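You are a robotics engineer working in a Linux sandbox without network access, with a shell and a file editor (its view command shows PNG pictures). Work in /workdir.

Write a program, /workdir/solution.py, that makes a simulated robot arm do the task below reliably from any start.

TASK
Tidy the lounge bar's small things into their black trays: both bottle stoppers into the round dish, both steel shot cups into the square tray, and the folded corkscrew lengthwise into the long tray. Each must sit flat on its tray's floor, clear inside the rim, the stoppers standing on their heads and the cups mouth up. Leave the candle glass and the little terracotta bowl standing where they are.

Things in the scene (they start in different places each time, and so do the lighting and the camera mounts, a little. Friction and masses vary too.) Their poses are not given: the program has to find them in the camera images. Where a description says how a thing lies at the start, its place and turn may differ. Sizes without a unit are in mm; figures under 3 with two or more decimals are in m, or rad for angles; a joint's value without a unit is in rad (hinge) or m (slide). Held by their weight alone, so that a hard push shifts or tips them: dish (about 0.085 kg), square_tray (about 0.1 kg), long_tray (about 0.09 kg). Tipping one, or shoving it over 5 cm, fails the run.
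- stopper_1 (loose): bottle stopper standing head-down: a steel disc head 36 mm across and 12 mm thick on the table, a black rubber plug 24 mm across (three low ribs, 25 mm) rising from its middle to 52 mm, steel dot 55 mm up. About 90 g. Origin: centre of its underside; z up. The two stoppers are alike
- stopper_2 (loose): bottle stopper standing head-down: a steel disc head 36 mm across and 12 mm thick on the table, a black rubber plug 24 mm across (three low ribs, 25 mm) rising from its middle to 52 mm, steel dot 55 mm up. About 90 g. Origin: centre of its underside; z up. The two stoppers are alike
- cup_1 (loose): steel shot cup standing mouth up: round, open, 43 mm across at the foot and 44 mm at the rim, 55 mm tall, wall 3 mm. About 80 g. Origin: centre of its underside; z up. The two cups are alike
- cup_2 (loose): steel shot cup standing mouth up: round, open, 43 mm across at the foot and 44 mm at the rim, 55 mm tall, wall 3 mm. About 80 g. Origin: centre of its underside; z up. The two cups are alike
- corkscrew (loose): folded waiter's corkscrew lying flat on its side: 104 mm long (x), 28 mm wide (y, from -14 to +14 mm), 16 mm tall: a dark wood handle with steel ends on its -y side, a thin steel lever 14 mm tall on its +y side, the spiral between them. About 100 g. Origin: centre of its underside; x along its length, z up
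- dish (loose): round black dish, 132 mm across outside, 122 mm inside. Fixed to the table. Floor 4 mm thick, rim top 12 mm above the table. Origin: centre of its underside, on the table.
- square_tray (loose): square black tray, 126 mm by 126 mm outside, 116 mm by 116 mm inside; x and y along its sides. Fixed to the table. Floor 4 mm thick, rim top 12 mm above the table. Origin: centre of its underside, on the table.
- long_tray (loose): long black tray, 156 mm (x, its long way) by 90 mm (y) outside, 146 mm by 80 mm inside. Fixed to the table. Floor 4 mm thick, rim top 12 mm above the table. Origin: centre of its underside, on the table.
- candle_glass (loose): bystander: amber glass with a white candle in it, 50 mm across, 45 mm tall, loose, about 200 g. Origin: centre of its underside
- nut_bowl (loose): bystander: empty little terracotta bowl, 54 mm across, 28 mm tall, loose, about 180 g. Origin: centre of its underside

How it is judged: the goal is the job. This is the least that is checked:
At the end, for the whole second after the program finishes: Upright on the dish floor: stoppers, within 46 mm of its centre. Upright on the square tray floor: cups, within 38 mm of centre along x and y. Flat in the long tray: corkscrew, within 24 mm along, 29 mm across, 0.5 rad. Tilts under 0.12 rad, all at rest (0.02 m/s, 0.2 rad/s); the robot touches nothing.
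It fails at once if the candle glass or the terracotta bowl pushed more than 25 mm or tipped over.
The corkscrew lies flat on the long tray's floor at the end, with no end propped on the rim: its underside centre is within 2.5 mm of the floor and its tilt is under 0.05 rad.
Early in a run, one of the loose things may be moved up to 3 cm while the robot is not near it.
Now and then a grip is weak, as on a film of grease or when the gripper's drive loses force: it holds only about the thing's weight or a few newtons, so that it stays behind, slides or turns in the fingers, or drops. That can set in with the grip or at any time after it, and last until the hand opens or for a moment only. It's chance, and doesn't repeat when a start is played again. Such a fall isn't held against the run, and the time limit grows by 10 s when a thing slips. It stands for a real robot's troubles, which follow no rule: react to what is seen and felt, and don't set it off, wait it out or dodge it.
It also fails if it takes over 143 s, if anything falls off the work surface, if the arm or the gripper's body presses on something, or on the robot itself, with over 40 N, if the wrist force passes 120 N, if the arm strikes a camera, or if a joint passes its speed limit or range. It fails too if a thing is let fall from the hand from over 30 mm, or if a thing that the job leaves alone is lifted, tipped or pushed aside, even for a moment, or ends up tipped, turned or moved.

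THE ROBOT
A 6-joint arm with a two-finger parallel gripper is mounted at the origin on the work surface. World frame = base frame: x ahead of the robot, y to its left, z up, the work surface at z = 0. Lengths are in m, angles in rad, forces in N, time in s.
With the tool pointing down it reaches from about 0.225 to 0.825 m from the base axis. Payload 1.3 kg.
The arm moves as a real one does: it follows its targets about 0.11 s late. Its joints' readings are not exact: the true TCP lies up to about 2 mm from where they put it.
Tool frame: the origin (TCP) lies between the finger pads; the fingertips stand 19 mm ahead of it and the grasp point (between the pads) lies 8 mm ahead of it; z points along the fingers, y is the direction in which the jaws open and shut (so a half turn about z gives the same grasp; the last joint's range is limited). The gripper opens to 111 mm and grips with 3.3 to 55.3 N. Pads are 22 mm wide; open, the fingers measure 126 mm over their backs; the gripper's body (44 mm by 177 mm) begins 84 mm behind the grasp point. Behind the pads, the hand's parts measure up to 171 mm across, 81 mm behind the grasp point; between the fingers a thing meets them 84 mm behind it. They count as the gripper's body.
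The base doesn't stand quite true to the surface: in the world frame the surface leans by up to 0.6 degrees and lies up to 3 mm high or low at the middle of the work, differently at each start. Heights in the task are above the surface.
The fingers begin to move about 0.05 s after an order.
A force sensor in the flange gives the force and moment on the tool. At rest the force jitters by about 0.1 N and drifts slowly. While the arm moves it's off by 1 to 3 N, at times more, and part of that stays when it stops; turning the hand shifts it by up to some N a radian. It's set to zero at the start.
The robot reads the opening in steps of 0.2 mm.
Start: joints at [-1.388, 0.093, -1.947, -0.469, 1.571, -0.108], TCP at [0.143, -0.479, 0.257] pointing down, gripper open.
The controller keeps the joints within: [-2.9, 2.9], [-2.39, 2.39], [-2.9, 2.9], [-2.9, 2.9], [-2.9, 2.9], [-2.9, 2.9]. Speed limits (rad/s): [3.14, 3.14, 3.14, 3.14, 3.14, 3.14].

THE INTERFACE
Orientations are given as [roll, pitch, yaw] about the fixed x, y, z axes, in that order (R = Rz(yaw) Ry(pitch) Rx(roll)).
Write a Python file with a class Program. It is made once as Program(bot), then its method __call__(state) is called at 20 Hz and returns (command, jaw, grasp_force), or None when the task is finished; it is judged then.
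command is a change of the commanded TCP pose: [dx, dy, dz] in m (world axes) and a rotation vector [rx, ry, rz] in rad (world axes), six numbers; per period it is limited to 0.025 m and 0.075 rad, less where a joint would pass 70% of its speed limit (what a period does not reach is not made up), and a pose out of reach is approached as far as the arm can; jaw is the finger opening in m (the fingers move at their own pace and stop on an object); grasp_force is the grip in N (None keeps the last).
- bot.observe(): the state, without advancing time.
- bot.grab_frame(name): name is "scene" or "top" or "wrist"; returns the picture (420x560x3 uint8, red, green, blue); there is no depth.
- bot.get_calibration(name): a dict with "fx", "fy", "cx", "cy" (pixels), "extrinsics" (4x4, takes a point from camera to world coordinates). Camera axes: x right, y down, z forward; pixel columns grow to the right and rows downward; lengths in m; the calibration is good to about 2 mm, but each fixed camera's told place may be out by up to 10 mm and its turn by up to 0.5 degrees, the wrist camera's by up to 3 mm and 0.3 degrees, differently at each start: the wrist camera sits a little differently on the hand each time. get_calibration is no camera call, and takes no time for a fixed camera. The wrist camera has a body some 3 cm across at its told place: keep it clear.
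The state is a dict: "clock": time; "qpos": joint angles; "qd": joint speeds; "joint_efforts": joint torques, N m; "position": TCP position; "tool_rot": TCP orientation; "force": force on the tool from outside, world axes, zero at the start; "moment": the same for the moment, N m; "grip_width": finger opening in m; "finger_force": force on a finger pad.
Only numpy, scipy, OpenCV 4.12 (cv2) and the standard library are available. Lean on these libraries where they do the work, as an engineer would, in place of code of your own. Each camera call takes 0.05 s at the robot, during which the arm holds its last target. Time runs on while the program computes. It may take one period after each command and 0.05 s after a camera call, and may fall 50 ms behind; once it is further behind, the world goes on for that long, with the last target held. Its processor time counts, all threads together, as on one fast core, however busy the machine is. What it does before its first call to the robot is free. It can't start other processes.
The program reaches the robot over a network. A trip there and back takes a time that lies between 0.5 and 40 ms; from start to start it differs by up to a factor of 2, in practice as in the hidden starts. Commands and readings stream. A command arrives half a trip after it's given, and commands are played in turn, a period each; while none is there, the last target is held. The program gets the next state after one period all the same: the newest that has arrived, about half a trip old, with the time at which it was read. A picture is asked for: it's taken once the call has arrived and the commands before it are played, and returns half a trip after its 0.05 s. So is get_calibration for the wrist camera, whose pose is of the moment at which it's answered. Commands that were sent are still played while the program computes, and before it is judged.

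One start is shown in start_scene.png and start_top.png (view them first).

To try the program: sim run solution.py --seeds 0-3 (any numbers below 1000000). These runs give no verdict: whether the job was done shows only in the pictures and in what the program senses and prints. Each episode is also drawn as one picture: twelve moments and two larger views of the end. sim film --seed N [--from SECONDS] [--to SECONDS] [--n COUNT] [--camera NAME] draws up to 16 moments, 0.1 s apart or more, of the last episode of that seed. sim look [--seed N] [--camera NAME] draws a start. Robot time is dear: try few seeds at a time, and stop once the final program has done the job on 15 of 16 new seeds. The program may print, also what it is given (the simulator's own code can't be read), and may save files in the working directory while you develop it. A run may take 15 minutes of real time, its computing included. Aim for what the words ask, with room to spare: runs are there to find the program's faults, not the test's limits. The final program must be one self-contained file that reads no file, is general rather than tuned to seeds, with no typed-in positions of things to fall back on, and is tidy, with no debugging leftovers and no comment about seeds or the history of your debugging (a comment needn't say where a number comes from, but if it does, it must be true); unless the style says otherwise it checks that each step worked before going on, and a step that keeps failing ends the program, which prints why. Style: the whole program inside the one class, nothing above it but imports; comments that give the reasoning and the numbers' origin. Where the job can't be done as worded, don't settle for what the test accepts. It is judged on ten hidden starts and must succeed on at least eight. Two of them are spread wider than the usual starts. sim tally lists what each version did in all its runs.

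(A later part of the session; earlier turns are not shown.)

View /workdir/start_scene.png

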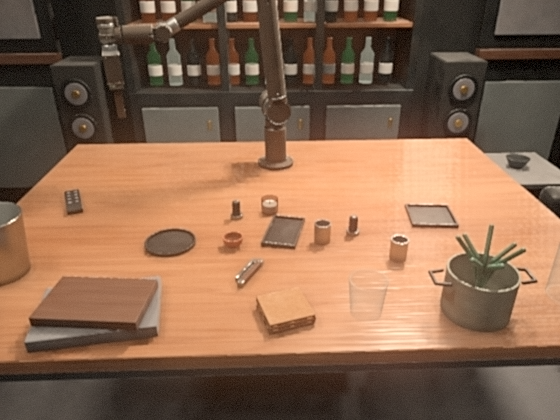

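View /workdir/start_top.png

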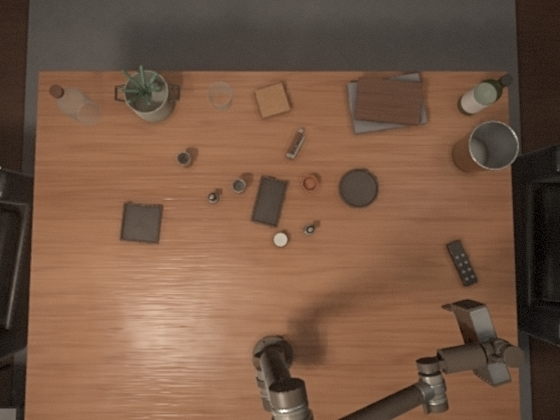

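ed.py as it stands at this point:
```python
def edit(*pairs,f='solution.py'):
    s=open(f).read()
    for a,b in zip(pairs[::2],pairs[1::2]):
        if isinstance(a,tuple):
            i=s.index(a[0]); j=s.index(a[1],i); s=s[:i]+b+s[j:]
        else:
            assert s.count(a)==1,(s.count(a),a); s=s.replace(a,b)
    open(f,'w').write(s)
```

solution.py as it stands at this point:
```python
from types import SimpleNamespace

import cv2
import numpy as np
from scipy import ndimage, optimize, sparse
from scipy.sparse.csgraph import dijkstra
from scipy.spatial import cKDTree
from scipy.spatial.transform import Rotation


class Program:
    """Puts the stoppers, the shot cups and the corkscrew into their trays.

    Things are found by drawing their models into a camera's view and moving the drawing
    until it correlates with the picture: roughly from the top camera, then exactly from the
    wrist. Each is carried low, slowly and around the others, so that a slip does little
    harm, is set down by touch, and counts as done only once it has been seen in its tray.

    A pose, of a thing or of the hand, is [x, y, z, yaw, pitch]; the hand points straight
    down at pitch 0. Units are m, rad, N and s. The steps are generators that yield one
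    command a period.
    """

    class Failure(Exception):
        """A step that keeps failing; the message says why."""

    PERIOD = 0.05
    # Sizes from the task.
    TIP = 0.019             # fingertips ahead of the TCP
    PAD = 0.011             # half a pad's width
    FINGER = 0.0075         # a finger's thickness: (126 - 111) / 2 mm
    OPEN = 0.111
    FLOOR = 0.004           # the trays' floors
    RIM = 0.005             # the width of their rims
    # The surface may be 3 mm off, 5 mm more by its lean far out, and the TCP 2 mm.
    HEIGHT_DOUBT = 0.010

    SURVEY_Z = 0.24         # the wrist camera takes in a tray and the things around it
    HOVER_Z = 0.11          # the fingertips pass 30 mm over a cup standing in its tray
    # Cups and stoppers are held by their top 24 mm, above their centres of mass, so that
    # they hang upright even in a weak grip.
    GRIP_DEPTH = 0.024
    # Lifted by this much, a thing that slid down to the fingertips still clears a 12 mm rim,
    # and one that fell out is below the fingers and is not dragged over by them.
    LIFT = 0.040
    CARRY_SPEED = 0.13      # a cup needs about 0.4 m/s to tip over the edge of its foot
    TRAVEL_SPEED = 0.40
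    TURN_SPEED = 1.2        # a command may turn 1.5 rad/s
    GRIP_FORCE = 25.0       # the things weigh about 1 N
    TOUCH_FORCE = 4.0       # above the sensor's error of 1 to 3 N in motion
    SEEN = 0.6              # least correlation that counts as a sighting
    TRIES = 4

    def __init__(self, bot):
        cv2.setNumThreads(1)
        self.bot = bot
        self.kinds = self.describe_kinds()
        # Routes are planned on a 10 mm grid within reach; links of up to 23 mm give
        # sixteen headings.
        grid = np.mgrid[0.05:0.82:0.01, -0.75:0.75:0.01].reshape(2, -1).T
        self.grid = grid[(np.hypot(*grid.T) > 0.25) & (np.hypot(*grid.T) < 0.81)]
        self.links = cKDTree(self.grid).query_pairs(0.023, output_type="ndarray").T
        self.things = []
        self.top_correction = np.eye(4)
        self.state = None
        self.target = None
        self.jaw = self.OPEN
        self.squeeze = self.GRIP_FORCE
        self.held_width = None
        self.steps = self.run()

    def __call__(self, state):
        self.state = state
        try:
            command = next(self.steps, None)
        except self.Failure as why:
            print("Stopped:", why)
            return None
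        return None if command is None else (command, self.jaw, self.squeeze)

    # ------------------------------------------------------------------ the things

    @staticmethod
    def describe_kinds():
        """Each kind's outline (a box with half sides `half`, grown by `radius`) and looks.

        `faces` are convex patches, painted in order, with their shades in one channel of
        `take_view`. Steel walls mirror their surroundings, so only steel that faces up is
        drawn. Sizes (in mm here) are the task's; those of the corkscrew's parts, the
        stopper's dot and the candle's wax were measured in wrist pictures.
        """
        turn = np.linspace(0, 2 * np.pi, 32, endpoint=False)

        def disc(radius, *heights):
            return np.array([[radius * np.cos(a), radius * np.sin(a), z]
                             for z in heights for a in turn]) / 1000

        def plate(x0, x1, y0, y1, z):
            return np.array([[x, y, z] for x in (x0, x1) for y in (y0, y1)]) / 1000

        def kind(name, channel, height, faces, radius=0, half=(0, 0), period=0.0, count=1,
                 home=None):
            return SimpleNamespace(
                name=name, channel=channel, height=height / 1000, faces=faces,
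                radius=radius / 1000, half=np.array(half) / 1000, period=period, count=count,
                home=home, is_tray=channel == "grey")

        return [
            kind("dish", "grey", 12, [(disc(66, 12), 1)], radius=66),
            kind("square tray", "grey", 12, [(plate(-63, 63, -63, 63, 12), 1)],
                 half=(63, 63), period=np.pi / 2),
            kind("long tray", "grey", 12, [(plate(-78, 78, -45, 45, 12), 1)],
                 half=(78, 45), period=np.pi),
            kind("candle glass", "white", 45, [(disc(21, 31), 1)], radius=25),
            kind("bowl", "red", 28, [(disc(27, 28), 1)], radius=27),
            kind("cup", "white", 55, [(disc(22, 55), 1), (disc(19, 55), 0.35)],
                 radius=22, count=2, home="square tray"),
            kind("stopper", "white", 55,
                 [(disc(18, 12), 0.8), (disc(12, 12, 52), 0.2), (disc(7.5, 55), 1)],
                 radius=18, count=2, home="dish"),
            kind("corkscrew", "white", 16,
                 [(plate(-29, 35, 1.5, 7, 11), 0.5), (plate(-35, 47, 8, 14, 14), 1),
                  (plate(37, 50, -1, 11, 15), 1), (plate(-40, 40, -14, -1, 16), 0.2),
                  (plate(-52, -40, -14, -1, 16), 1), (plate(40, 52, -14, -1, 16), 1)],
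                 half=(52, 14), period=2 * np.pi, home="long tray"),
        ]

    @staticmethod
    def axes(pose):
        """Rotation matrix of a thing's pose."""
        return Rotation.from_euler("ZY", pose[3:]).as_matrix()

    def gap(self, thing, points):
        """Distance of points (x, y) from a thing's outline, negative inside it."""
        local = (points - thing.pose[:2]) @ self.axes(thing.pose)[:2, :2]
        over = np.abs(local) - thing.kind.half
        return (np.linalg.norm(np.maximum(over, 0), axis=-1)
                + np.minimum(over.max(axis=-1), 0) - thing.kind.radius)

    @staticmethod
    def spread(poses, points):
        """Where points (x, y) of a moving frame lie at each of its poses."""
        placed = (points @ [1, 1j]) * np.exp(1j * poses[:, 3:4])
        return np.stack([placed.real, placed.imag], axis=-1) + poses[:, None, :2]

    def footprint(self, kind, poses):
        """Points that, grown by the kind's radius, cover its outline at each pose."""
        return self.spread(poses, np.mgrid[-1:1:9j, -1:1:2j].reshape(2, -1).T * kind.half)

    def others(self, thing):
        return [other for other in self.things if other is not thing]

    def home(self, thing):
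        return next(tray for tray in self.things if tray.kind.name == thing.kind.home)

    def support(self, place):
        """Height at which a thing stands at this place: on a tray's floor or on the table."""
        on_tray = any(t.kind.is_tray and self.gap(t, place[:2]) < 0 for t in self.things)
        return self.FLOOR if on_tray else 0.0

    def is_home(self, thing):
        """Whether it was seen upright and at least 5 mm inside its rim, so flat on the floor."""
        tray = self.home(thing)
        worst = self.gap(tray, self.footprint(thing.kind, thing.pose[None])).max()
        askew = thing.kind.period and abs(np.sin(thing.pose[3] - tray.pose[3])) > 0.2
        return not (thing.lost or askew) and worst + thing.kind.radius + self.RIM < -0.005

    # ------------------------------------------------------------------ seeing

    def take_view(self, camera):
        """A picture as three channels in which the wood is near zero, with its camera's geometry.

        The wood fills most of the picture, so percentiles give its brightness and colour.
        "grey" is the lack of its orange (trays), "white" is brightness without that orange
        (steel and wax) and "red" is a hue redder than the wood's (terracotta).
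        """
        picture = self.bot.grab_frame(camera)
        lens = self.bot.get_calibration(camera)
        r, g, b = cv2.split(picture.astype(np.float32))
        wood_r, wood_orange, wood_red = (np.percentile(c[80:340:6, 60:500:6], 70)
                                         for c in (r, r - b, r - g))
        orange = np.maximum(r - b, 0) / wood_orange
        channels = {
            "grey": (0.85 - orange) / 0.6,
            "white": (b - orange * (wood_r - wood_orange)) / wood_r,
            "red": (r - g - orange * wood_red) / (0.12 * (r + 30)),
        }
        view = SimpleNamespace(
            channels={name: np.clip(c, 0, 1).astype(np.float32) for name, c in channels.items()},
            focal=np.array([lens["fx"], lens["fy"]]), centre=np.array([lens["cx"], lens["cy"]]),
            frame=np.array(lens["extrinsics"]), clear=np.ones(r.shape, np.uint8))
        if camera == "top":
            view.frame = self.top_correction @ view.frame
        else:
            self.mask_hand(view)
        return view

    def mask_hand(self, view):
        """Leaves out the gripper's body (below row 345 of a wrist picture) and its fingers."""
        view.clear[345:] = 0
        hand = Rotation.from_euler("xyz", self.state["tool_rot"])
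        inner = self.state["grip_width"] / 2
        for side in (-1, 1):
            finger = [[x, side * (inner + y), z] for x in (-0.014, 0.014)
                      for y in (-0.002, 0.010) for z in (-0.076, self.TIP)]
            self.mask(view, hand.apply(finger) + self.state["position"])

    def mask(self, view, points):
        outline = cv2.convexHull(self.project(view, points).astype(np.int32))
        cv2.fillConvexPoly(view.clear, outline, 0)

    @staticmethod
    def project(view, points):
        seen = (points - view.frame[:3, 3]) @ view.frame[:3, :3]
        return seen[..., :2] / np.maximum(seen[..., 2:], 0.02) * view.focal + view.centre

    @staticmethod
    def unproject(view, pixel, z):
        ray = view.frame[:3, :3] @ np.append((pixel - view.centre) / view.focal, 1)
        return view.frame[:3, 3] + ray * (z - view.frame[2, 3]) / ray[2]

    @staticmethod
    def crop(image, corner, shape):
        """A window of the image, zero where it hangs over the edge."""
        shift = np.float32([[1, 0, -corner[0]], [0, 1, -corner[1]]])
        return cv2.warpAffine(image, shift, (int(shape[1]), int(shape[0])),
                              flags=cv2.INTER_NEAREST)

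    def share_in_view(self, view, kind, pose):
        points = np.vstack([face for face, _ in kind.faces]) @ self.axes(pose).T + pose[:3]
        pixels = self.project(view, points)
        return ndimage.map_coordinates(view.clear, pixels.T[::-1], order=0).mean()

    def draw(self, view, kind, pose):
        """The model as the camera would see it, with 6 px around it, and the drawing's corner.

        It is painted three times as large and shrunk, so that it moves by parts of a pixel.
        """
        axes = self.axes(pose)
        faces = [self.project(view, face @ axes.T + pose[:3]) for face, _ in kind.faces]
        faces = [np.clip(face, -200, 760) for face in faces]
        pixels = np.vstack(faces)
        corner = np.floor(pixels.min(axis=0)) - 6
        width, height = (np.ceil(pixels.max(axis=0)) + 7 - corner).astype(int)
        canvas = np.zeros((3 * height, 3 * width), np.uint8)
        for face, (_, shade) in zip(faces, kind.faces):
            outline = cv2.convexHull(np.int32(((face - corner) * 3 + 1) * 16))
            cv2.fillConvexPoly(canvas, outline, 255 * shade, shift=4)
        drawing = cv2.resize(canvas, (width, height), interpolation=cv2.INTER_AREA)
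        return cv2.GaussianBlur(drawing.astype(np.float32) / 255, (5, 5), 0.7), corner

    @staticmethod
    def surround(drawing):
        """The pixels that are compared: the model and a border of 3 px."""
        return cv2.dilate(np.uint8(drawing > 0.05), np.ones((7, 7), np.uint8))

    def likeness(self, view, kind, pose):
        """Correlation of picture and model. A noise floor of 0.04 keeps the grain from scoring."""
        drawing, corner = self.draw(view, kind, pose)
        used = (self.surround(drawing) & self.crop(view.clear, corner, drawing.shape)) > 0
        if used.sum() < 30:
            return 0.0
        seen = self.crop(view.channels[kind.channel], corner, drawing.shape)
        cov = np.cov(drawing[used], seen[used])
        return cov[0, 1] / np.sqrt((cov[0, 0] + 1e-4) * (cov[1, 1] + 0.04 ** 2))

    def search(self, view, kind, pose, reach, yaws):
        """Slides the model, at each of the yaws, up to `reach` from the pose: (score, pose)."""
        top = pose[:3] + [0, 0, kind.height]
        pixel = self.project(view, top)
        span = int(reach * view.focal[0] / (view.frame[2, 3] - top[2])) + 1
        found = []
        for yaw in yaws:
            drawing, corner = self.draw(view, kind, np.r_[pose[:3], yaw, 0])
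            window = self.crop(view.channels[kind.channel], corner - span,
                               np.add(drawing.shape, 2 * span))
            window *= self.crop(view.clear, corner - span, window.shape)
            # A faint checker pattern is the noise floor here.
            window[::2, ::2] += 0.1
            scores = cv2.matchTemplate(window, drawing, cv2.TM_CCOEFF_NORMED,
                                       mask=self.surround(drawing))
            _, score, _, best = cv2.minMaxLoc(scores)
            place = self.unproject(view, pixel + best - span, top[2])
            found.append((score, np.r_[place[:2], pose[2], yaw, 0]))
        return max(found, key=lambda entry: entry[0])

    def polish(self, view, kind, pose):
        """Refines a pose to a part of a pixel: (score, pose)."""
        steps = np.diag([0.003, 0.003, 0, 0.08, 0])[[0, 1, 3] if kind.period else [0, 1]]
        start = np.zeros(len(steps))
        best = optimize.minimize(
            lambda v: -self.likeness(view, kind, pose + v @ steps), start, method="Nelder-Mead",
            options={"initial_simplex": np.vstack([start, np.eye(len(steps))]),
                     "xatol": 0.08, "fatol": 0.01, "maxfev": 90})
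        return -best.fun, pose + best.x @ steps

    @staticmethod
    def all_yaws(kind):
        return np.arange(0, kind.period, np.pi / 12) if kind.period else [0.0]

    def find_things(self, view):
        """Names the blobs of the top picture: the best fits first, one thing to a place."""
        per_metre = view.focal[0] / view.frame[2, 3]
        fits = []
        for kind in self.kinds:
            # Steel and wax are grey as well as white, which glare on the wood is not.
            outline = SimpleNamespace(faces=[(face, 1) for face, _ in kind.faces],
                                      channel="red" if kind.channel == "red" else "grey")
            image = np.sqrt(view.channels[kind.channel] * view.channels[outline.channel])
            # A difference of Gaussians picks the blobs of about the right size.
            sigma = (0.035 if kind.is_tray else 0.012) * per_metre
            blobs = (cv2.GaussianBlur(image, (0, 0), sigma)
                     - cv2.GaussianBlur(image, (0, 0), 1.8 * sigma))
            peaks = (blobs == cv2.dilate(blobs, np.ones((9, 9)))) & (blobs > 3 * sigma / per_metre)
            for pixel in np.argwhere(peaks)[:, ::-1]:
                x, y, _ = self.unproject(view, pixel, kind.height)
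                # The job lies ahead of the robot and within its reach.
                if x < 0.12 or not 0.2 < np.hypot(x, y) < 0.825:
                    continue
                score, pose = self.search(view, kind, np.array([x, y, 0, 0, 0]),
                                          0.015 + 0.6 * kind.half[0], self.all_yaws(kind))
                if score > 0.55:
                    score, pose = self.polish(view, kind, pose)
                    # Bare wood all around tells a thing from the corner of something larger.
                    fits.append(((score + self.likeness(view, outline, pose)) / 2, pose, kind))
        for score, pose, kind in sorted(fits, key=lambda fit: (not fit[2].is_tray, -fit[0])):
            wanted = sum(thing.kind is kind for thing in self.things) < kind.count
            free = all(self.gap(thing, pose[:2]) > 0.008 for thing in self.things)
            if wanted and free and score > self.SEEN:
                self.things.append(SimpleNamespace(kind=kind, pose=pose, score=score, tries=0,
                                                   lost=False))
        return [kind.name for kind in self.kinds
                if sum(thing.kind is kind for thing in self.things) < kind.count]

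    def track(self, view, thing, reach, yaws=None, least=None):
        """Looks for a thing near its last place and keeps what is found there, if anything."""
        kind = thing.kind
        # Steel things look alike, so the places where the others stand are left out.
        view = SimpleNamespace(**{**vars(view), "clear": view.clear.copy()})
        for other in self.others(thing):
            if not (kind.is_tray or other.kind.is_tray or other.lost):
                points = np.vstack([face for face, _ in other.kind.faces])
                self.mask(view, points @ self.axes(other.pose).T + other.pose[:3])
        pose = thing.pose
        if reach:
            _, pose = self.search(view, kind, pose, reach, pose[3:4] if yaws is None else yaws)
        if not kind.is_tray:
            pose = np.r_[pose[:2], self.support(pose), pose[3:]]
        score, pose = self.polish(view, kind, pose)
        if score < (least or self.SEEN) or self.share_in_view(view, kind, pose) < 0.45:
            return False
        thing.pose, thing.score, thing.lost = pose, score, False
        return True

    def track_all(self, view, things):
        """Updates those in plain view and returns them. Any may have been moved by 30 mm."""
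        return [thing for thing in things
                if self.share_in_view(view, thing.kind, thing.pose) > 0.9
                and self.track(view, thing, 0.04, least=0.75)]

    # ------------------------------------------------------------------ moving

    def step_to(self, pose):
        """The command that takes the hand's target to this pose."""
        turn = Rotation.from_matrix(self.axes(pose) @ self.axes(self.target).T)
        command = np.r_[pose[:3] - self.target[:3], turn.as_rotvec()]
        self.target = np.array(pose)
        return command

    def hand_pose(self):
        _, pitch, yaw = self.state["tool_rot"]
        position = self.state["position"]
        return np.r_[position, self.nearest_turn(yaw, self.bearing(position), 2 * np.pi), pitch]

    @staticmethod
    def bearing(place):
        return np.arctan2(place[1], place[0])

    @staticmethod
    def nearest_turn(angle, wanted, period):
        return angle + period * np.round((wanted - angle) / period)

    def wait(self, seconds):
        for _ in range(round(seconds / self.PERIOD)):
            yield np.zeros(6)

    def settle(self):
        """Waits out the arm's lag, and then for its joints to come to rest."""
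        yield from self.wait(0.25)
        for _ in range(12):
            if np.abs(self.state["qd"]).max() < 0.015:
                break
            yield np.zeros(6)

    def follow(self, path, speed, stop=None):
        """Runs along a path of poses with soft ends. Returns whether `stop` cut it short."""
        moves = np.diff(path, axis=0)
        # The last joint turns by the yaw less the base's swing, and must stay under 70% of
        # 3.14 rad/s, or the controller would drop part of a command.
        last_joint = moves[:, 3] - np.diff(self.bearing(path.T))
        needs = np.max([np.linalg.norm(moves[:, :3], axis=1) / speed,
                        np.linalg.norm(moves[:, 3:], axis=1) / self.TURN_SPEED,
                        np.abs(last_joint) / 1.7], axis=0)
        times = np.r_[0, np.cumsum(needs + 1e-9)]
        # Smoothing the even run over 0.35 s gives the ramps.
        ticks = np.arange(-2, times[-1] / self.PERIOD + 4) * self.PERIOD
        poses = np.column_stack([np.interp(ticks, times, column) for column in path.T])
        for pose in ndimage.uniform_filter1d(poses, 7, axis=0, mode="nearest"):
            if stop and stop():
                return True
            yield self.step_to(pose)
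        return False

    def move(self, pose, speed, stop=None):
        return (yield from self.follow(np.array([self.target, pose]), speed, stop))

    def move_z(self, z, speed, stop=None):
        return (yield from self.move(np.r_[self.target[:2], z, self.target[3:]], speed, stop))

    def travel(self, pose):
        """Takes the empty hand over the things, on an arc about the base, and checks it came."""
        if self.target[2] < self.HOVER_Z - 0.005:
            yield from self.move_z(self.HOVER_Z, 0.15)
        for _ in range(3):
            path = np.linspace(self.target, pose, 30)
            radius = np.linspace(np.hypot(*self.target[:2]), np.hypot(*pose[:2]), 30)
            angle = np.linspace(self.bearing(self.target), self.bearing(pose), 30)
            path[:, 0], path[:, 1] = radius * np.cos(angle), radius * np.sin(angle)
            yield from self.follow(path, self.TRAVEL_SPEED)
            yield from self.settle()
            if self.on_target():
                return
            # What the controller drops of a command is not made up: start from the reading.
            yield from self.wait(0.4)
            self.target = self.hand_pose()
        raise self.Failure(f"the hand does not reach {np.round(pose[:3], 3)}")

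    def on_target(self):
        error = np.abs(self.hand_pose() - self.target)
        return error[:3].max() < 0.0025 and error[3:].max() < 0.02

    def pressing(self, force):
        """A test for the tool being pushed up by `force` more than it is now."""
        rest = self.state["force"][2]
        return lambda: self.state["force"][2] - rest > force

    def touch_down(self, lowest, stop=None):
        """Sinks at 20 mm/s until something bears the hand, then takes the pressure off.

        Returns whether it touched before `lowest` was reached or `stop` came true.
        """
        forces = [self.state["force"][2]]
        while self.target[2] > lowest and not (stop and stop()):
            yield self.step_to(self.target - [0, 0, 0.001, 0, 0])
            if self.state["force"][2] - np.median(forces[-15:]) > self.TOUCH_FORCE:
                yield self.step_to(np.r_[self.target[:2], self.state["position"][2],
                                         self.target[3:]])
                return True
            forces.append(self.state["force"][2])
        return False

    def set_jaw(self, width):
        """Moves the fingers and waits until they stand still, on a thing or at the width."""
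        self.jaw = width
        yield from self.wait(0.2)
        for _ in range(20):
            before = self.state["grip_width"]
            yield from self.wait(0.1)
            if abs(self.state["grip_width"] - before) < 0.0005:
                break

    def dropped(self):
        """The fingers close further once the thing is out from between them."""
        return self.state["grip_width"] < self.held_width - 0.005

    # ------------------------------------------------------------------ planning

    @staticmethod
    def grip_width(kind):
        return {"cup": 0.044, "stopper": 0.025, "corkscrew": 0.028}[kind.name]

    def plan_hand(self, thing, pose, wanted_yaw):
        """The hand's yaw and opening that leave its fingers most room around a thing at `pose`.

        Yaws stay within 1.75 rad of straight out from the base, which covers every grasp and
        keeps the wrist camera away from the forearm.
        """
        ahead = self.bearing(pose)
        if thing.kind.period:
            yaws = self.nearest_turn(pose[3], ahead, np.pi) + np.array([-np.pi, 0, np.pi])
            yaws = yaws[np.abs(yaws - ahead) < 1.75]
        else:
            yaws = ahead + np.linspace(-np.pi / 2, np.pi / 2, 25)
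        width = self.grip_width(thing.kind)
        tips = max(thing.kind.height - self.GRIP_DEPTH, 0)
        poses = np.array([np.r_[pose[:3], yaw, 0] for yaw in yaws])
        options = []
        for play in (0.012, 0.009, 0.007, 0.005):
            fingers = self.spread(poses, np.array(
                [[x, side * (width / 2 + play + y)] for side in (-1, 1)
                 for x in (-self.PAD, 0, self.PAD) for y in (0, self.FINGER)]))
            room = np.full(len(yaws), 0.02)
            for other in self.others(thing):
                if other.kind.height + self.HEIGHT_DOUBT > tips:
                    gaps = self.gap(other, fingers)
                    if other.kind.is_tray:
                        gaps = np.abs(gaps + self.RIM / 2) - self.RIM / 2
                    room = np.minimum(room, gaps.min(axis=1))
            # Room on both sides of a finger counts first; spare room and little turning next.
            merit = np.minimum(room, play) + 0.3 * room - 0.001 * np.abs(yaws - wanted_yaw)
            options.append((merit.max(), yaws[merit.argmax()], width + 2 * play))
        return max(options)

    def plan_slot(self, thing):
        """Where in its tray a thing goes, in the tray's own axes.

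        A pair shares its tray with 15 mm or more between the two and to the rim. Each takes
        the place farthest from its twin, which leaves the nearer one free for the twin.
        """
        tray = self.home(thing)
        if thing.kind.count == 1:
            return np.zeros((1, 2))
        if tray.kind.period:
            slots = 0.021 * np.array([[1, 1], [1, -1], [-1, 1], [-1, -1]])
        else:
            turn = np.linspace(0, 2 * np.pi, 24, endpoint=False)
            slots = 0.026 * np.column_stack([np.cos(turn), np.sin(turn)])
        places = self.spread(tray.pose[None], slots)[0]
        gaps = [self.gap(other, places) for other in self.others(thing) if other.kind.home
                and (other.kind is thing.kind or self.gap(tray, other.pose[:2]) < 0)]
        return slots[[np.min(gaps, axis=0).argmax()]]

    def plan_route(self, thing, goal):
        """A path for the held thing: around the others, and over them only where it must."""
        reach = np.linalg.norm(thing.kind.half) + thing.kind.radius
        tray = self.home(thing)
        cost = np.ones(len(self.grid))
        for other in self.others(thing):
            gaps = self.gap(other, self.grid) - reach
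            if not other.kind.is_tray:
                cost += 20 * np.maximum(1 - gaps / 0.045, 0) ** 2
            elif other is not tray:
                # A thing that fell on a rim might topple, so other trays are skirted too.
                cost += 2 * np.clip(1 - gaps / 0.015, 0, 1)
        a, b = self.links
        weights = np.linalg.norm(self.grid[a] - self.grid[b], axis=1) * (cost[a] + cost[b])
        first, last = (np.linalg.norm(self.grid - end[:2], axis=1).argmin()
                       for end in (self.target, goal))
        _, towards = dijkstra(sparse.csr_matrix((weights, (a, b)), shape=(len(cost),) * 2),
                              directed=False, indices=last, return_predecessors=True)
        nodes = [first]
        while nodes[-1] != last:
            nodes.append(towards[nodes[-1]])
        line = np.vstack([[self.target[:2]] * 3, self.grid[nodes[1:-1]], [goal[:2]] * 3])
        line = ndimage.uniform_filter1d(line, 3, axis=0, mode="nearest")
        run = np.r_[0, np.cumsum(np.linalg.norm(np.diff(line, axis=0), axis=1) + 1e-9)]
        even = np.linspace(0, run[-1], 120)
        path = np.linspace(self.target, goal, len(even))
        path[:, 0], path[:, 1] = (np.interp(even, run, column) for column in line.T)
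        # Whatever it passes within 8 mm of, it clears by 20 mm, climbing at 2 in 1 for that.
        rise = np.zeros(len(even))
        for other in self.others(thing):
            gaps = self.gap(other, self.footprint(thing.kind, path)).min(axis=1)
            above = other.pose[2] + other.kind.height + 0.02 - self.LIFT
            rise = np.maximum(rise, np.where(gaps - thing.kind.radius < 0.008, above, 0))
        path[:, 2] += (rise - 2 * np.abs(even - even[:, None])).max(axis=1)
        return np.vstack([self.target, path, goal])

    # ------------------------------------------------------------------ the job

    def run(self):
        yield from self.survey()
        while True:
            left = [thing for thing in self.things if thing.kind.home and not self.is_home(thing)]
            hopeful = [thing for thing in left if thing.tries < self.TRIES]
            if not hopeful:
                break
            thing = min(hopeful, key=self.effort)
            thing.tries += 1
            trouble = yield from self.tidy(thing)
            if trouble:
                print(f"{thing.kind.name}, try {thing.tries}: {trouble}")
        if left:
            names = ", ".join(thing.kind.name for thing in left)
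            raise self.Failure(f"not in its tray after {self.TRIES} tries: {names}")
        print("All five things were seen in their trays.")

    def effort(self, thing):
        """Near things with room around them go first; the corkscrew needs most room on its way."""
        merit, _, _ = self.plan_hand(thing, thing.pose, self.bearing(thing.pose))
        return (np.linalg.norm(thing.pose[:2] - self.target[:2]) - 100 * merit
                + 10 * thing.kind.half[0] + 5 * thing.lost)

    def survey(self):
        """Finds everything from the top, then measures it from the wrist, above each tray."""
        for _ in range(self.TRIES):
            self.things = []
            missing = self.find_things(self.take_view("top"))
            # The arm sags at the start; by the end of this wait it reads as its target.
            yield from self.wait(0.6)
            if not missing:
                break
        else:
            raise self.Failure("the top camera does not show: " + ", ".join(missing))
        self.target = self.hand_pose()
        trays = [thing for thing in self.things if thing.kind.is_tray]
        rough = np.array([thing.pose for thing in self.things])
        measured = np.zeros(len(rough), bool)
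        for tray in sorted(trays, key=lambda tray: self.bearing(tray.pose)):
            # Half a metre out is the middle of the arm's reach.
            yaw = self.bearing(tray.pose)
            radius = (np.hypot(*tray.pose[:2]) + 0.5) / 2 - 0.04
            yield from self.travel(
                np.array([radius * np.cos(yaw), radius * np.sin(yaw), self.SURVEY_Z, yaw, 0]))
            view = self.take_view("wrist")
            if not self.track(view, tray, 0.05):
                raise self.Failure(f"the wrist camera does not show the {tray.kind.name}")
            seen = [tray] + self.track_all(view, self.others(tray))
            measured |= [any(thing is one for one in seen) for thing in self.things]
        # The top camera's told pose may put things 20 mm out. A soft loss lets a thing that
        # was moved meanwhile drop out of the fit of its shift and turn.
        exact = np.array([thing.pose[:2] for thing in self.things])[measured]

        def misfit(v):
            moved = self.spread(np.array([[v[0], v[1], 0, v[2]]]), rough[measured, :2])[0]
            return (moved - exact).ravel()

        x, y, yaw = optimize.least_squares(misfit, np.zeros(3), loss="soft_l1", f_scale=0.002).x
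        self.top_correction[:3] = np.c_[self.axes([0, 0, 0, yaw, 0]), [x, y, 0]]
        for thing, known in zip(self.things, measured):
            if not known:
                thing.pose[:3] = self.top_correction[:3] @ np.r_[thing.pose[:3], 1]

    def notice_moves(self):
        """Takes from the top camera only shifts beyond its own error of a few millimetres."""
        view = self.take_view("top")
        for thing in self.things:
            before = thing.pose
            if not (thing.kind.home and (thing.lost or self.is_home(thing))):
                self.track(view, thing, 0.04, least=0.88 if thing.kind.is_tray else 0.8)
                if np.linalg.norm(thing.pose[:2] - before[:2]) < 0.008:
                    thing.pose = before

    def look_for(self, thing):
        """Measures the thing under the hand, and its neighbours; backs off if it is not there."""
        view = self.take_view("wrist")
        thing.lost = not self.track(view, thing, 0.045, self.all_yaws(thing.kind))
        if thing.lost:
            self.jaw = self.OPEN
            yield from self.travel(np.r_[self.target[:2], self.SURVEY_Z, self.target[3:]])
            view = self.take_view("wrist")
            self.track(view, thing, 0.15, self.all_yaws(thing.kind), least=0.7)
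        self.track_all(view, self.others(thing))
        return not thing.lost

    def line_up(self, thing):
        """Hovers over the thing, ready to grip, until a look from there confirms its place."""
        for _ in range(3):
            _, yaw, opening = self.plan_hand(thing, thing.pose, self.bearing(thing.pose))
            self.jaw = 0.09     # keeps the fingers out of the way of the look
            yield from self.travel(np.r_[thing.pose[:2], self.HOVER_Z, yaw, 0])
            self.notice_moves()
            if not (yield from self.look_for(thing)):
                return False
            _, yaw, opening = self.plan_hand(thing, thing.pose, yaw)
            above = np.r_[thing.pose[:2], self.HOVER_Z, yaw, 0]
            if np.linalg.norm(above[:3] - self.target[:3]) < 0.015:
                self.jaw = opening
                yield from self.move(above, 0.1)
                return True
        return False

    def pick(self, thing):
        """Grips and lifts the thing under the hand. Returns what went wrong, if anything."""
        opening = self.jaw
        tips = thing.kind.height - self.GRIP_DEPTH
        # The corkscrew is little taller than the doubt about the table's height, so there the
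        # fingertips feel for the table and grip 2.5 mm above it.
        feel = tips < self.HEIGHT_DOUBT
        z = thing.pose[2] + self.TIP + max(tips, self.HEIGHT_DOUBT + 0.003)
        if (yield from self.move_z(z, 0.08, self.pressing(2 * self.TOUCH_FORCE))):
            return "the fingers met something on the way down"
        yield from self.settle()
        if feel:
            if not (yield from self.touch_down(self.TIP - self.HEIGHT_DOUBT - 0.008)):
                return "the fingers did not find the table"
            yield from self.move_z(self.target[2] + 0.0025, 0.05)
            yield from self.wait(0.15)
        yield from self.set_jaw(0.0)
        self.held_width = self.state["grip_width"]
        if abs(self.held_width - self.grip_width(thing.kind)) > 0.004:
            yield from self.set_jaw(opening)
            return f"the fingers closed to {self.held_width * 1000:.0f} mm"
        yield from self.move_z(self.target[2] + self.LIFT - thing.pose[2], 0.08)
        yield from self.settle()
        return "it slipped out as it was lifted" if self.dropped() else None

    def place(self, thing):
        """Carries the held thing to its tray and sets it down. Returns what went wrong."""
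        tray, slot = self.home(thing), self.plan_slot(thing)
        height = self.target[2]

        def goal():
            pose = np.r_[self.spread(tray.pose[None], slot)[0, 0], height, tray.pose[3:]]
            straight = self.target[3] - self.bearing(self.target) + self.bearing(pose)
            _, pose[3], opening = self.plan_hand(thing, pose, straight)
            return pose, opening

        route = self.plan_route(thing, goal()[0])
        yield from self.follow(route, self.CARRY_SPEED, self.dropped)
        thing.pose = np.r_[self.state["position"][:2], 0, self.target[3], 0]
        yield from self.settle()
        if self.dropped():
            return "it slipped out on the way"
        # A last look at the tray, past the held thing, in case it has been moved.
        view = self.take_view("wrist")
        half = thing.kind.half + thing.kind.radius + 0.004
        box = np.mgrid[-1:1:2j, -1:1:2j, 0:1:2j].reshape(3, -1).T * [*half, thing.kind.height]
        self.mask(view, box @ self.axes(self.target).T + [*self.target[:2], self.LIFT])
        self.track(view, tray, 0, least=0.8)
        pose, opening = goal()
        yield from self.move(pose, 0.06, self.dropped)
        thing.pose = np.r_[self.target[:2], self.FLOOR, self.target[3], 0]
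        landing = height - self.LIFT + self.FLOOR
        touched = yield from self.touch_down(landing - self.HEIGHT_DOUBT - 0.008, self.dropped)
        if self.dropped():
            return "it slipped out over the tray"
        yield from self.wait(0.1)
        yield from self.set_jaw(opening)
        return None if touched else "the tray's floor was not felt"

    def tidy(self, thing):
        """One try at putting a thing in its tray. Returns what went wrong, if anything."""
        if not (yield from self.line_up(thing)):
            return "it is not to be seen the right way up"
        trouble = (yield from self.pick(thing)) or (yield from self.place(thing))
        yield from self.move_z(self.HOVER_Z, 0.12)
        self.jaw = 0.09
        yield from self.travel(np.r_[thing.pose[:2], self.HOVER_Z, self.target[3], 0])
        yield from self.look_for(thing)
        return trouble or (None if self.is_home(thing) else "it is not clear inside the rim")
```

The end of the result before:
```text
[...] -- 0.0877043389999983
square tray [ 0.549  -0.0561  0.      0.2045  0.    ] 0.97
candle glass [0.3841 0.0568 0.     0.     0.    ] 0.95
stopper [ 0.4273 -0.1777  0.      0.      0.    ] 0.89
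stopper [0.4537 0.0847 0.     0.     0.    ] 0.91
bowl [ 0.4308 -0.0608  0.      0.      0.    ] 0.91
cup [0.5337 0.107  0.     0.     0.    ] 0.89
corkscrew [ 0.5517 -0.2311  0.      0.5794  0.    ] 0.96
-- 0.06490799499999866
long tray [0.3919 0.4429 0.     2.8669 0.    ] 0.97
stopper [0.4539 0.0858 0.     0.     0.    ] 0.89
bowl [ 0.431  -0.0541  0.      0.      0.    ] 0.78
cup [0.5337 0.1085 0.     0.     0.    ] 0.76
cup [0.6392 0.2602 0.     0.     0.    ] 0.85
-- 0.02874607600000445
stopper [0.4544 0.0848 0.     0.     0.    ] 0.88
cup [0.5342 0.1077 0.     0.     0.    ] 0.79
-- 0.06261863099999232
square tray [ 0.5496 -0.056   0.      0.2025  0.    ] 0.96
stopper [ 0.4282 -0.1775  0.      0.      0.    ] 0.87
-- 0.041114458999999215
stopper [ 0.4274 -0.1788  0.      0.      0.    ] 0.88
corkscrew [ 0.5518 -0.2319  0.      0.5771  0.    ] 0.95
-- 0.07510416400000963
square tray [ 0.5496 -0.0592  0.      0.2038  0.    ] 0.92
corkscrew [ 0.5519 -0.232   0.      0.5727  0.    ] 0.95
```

```bash
cd /workdir; cat > e.py <<'E'
from ed import edit
edit("""                    # Bare wood all around tells a thing from the corner of something larger.
                    fits.append(((score + self.likeness(view, outline, pose)) / 2, pose, kind))
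""","""                    if kind.home:
                        # Bare wood all around tells steel from the corner of something larger.
                        score = (score + self.likeness(view, outline, pose)) / 2
                    fits.append((score, pose, kind))
""","(disc(22, 55), 1), (disc(19, 55), 0.35)","(disc(21.5, 55), 1), (disc(18.5, 55), 0.45)")
E
python3 e.py
cat > dbg_tail.py <<'E'

import pickle, time
Base=Program
class Program(Base):
    def __init__(s,bot):
        s.log=[]; s.pics=[]; s.ev=[]; s.raw=bot
        class B:
            def grab_frame(_,n): s.im=bot.grab_frame(n); return s.im
            def get_calibration(_,n):
                c=bot.get_calibration(n); s.pics.append([n,s.im,c,s.state,[]]); return c
            def observe(_): return bot.observe()
        super().__init__(B())
    def note(s,*a): s.ev.append('%6.2f '%s.state['clock']+' '.join(str(np.round(x,4)) if isinstance(x,(float,np.ndarray,np.floating)) else str(x) for x in a))
    def polish(s,view,kind,pose,*a,**k):
        r=super().polish(view,kind,pose,*a,**k); s.last=r; return r
    def track(s,view,thing,*a,**k):
        b=thing.pose.copy(); r=super().track(view,thing,*a,**k)
        s.pics[-1][4].append((thing.kind.name,b,s.last,r,view.frame))
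        s.note('   ',len(s.pics)-1,s.pics[-1][0],thing.kind.name,r,round(s.last[0],2),s.last[1],'moved %.1f'%(1000*np.linalg.norm(s.last[1][:2]-b[:2]))); return r
    def tidy(s,t):
        s.note('TIDY',t.kind.name,t.pose); r=yield from super().tidy(t)
        tr=s.home(t); s.note('RESULT',r,'in tray',1000*((t.pose[:2]-tr.pose[:2])@s.axes(tr.pose)[:2,:2]).round(4),round(np.sin(t.pose[3]-tr.pose[3]),2),round(t.score,2)); return r
    def touch_down(s,*a,**k):
        r=yield from super().touch_down(*a,**k); s.note('touch',r,s.state['position'],s.state['grip_width']); return r
    def __call__(s,st):
        np.set_printoptions(precision=4,suppress=True,linewidth=200)
        r=None
        try: r=super().__call__(st)
        finally:
            s.log.append((st,None if s.target is None else s.target.copy(),s.jaw))
            if r is None or len(s.log)%400==0: 
                pickle.dump((s.pics,s.log,s.ev),open('data/run_SEED.pkl','wb')); open('data/ev_SEED.txt','w').write('\n'.join(s.ev)+'\n')
        return r
E
cat > go.sh <<'E'
for s in "$@"; do ( (cat solution.py; sed "s/SEED/$s$TAG/g" dbg_tail.py; cat ${EXTRA:-/dev/null}) > data/dbg_$s.py; sim run data/dbg_$s.py --seeds $s; grep -E "RESULT" data/ev_$s$TAG.txt ) ; done
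E
time bash go.sh 22; cat data/ev_22.txt
```

```text
seed 22: ran (84.94 s, 2.73 s of it while the program computed)
  peaks (forces smoothed over 0.04 s; joint_speed as a share of its limit): {'wrist_N': 15.97, 'joint_speed': 0.27}
  printed:
    cup, try 1: it slipped out as it was lifted
    All five things were seen in their trays.
seed 22 drawn, picture: /workdir/pics/film_4_22.png
1 run
 23.69 RESULT None in tray [ -7.6 -24.7] 0.0 0.73
 34.79 RESULT None in tray [ 6.8 25.7] 0.0 0.84
 41.58 RESULT it slipped out as it was lifted in tray [ 19.  163.8] -0.2 0.91
 52.08 RESULT None in tray [-20.3 -22.5] -0.2 0.83
 64.79 RESULT None in tray [23.5 19.9] -0.21 0.85
 83.31 RESULT None in tray [3.5 1. ] 0.01 0.9
  4.65     1 wrist dish True 0.96 [ 0.393  -0.3561  0.      0.      0.    ] moved 4.8
  4.65     1 wrist stopper True 0.87 [ 0.4267 -0.1784  0.      0.      0.    ] moved 3.7
  4.65     1 wrist corkscrew True 0.84 [ 0.5509 -0.2317  0.      0.5724  0.    ] moved 4.4
  6.22     2 wrist square tray True 0.97 [ 0.5493 -0.0573  0.      0.2027  0.    ] moved 3.7
  6.22     2 wrist candle glass True 0.94 [0.3843 0.0559 0.     0.     0.    ] moved 3.5
  6.22     2 wrist stopper True 0.9 [ 0.4273 -0.1787  0.      0.      0.    ] moved 0.6
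  6.22     2 wrist stopper True 0.89 [0.4541 0.0836 0.     0.     0.    ] moved 14.9
  6.22     2 wrist bowl True 0.9 [ 0.4314 -0.0619  0.      0.      0.    ] moved 4.6
  6.22     2 wrist cup True 0.87 [0.534 0.106 0.    0.    0.   ] moved 2.6
  6.22     2 wrist corkscrew True 0.96 [ 0.5519 -0.2318  0.      0.5741  0.    ] moved 1.0
  8.18     3 wrist long tray True 0.97 [0.3907 0.4446 0.     2.873  0.    ] moved 0.9
  8.18     3 wrist stopper True 0.86 [0.4536 0.0868 0.     0.     0.    ] moved 3.2
  8.18 TIDY stopper [0.4536 0.0868 0.     0.     0.    ]
  9.76     4 top dish True 0.99 [ 0.3932 -0.357   0.      0.      0.    ] moved 1.0
  9.76     4 top long tray True 0.98 [0.3904 0.4453 0.     2.8719 0.    ] moved 0.8
  9.76     4 top square tray True 0.92 [ 0.5491 -0.0569  0.      0.2095  0.    ] moved 0.5
  9.76     4 top candle glass True 0.94 [0.3838 0.0548 0.     0.     0.    ] moved 1.3
  9.76     4 top stopper True 0.9 [ 0.4275 -0.1783  0.      0.      0.    ] moved 0.3
  9.76     4 top stopper False 0.51 [0.4798 0.0569 0.     0.     0.    ] moved 39.7
  9.76     4 top bowl True 0.92 [ 0.4289 -0.0617  0.      0.      0.    ] moved 2.6
  9.76     4 top cup True 0.82 [0.5342 0.1081 0.     0.     0.    ] moved 2.0
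  9.76     4 top corkscrew True 0.95 [ 0.5523 -0.2333  0.      0.5757  0.    ] moved 1.5
  9.76     4 top cup True 0.82 [0.6419 0.2616 0.     0.     0.    ] moved 0.6
  9.76     5 wrist stopper True 0.88 [0.4538 0.0848 0.     0.     0.    ] moved 2.0
  9.76     5 wrist candle glass True 0.87 [0.3855 0.0573 0.     0.     0.    ] moved 1.8
  9.76     5 wrist bowl True 0.81 [ 0.4327 -0.0569  0.      0.      0.    ] moved 5.1
  9.76     5 wrist cup True 0.9 [0.5335 0.1075 0.     0.     0.    ] moved 1.6
 19.37     6 wrist dish True 0.94 [ 0.3936 -0.3566  0.      0.      0.    ] moved 0.8
 21.69 touch True [ 0.3877 -0.3829  0.0559] 0.0234
 23.69     7 wrist stopper True 0.73 [ 0.3867 -0.3828  0.004   0.      0.    ] moved 1.0
 23.69     7 wrist dish True 0.94 [ 0.3943 -0.3581  0.      0.      0.    ] moved 1.6
 23.69 RESULT None in tray [ -7.6 -24.7] 0.0 0.73
 23.69 TIDY stopper [ 0.4273 -0.1787  0.      0.      0.    ]
 24.92     8 top dish True 0.9 [ 0.3934 -0.3577  0.      0.      0.    ] moved 0.9
 24.92     8 top long tray True 0.98 [0.3906 0.4454 0.     2.8679 0.    ] moved 0.9
 24.92     8 top square tray True 0.96 [ 0.5493 -0.0572  0.      0.2164  0.    ] moved 0.2
 24.92     8 top candle glass True 0.99 [0.3832 0.057  0.     0.     0.    ] moved 2.2
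 24.92     8 top stopper False 0.51 [ 0.4676 -0.1417  0.      0.      0.    ] moved 54.7
 24.92     8 top bowl True 0.91 [ 0.4288 -0.0618  0.      0.      0.    ] moved 6.2
 24.92     8 top cup True 0.89 [0.5337 0.1081 0.     0.     0.    ] moved 0.6
 24.92     8 top corkscrew True 0.94 [ 0.5524 -0.2331  0.      0.5747  0.    ] moved 1.3
 24.92     8 top cup True 0.82 [0.6419 0.2616 0.     0.     0.    ] moved 0.6
 24.92     9 wrist stopper True 0.89 [ 0.4267 -0.1784  0.      0.      0.    ] moved 0.7
 30.37     10 wrist dish True 0.93 [ 0.3948 -0.3559  0.      0.      0.    ] moved 2.3
 32.79 touch True [ 0.4027 -0.3322  0.0547] 0.0234
 34.79     11 wrist stopper True 0.84 [ 0.4021 -0.3317  0.004   0.      0.    ] moved 1.2
 34.79     11 wrist dish True 0.95 [ 0.3954 -0.3575  0.      0.      0.    ] moved 1.7
 34.79     11 wrist stopper True 0.82 [ 0.3879 -0.3827  0.004   0.      0.    ] moved 1.2
 34.79 RESULT None in tray [ 6.8 25.7] 0.0 0.84
 34.79 TIDY cup [0.5335 0.1075 0.     0.     0.    ]
 37.08     12 top dish True 0.98 [ 0.3947 -0.3591  0.      0.      0.    ] moved 1.8
 37.08     12 top long tray True 0.98 [0.3902 0.4453 0.     2.8751 0.    ] moved 0.9
 37.08     12 top square tray True 0.97 [ 0.5487 -0.0572  0.      0.1915  0.    ] moved 0.6
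 37.08     12 top candle glass False 0.67 [0.3827 0.0725 0.     0.     0.    ] moved 15.5
 37.08     12 top bowl True 0.92 [ 0.4289 -0.0615  0.      0.      0.    ] moved 6.0
 37.08     12 top cup False 0.64 [0.5709 0.0811 0.     0.     0.    ] moved 45.8
 37.08     12 top corkscrew True 0.95 [ 0.5525 -0.2333  0.      0.5758  0.    ] moved 1.6
 37.08     12 top cup True 0.82 [0.6419 0.2616 0.     0.     0.    ] moved 0.6
 37.08     13 wrist cup True 0.91 [0.535  0.1077 0.     0.     0.    ] moved 1.6
 41.58     14 wrist cup True 0.91 [0.535  0.1069 0.     0.     0.    ] moved 0.7
 41.58 RESULT it slipped out as it was lifted in tray [ 19.  163.8] -0.2 0.91
 41.58 TIDY cup [0.535  0.1069 0.     0.     0.    ]
 42.25     15 top dish True 0.98 [ 0.3943 -0.3595  0.      0.      0.    ] moved 2.3
 42.25     15 top long tray True 0.98 [0.3907 0.4453 0.     2.8718 0.    ] moved 0.7
 42.25     15 top square tray True 0.97 [ 0.5488 -0.0571  0.      0.1906  0.    ] moved 0.6
 42.25     15 top candle glass False 0.68 [0.3855 0.0723 0.     0.     0.    ] moved 15.0
 42.25     15 top bowl True 0.92 [ 0.4289 -0.0612  0.      0.      0.    ] moved 5.8
 42.25     15 top cup False 0.64 [0.5733 0.0814 0.     0.     0.    ] moved 46.0
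 42.25     15 top corkscrew True 0.95 [ 0.5525 -0.2333  0.      0.5758  0.    ] moved 1.6
 42.25     15 top cup True 0.82 [0.6419 0.2616 0.     0.     0.    ] moved 0.6
 42.25     16 wrist cup True 0.9 [0.5351 0.1068 0.     0.     0.    ] moved 0.2
 47.70     17 wrist square tray True 0.95 [ 0.55   -0.058   0.      0.2005  0.    ] moved 0.9
 50.08 touch True [ 0.5347 -0.0833  0.0547] 0.0426
 52.08     18 wrist cup True 0.83 [ 0.5345 -0.084   0.004   0.      0.    ] moved 1.6
 52.08     18 wrist square tray True 0.95 [ 0.55   -0.058   0.      0.2005  0.    ] moved 0.0
 52.08     18 wrist corkscrew True 0.95 [ 0.5525 -0.2314  0.      0.5771  0.    ] moved 0.7
 52.08 RESULT None in tray [-20.3 -22.5] -0.2 0.83
 52.08 TIDY cup [0.6418 0.2609 0.     0.     0.    ]
 53.88     19 top dish True 0.98 [ 0.3947 -0.3592  0.      0.      0.    ] moved 1.9
 53.88     19 top long tray True 0.98 [0.3904 0.4453 0.     2.8719 0.    ] moved 0.8
 53.88     19 top square tray True 0.98 [ 0.5483 -0.057   0.      0.1995  0.    ] moved 1.9
 53.88     19 top candle glass True 0.99 [0.3832 0.057  0.     0.     0.    ] moved 2.2
 53.88     19 top bowl True 0.92 [ 0.43   -0.0616  0.      0.      0.    ] moved 5.5
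 53.88     19 top corkscrew True 0.95 [ 0.553  -0.2333  0.      0.574   0.    ] moved 1.9
 53.88     19 top cup False 0.61 [0.6419 0.2581 0.     0.     0.    ] moved 2.9
 53.88     20 wrist cup True 0.88 [0.6425 0.2602 0.     0.     0.    ] moved 1.0
 60.22     21 wrist square tray True 0.93 [ 0.5523 -0.056   0.      0.2001  0.    ] moved 3.0
 62.79 touch True [ 0.5711 -0.0311  0.0525] 0.0424
 64.79     22 wrist cup True 0.85 [ 0.571  -0.0321  0.004   0.      0.    ] moved 2.5
 64.79     22 wrist square tray True 0.92 [ 0.5522 -0.0565  0.      0.2075  0.    ] moved 0.5
 64.79     22 wrist cup True 0.79 [ 0.5361 -0.0833  0.004   0.      0.    ] moved 1.7
 64.79 RESULT None in tray [23.5 19.9] -0.21 0.85
 64.79 TIDY corkscrew [ 0.5525 -0.2314  0.      0.5771  0.    ]
 66.22     23 top dish False 0.88 [ 0.3938 -0.3613  0.      0.      0.    ] moved 4.2
 66.22     23 top long tray True 0.98 [0.3903 0.4453 0.     2.8721 0.    ] moved 0.8
 66.22     23 top square tray True 0.98 [ 0.5487 -0.0575  0.      0.2008  0.    ] moved 3.6
 66.22     23 top candle glass True 0.99 [0.3832 0.057  0.     0.     0.    ] moved 2.2
 66.22     23 top bowl True 0.92 [ 0.4299 -0.0616  0.      0.      0.    ] moved 5.5
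 66.22     23 top corkscrew False 0.41 [ 0.5189 -0.23    0.      0.4397  0.    ] moved 33.6
 66.22     24 wrist corkscrew True 0.94 [ 0.5539 -0.2328  0.      0.5707  0.    ] moved 2.0
 69.38 touch True [ 0.5542 -0.2334  0.0188] 0.0521
 78.58     25 wrist long tray True 0.96 [0.3905 0.4455 0.     2.8696 0.    ] moved 0.9
 81.16 touch True [0.3909 0.4457 0.0216] 0.0279
 83.31     26 wrist corkscrew True 0.9 [0.383  0.4371 0.004  6.0102 0.    ] moved 11.3
 83.31     26 wrist long tray True 0.88 [0.3866 0.4371 0.     2.876  0.    ] moved 9.3
 83.31 RESULT None in tray [3.5 1. ] 0.01 0.9

real	1m30.852s
user	0m0.037s
sys	0m0.016s
```

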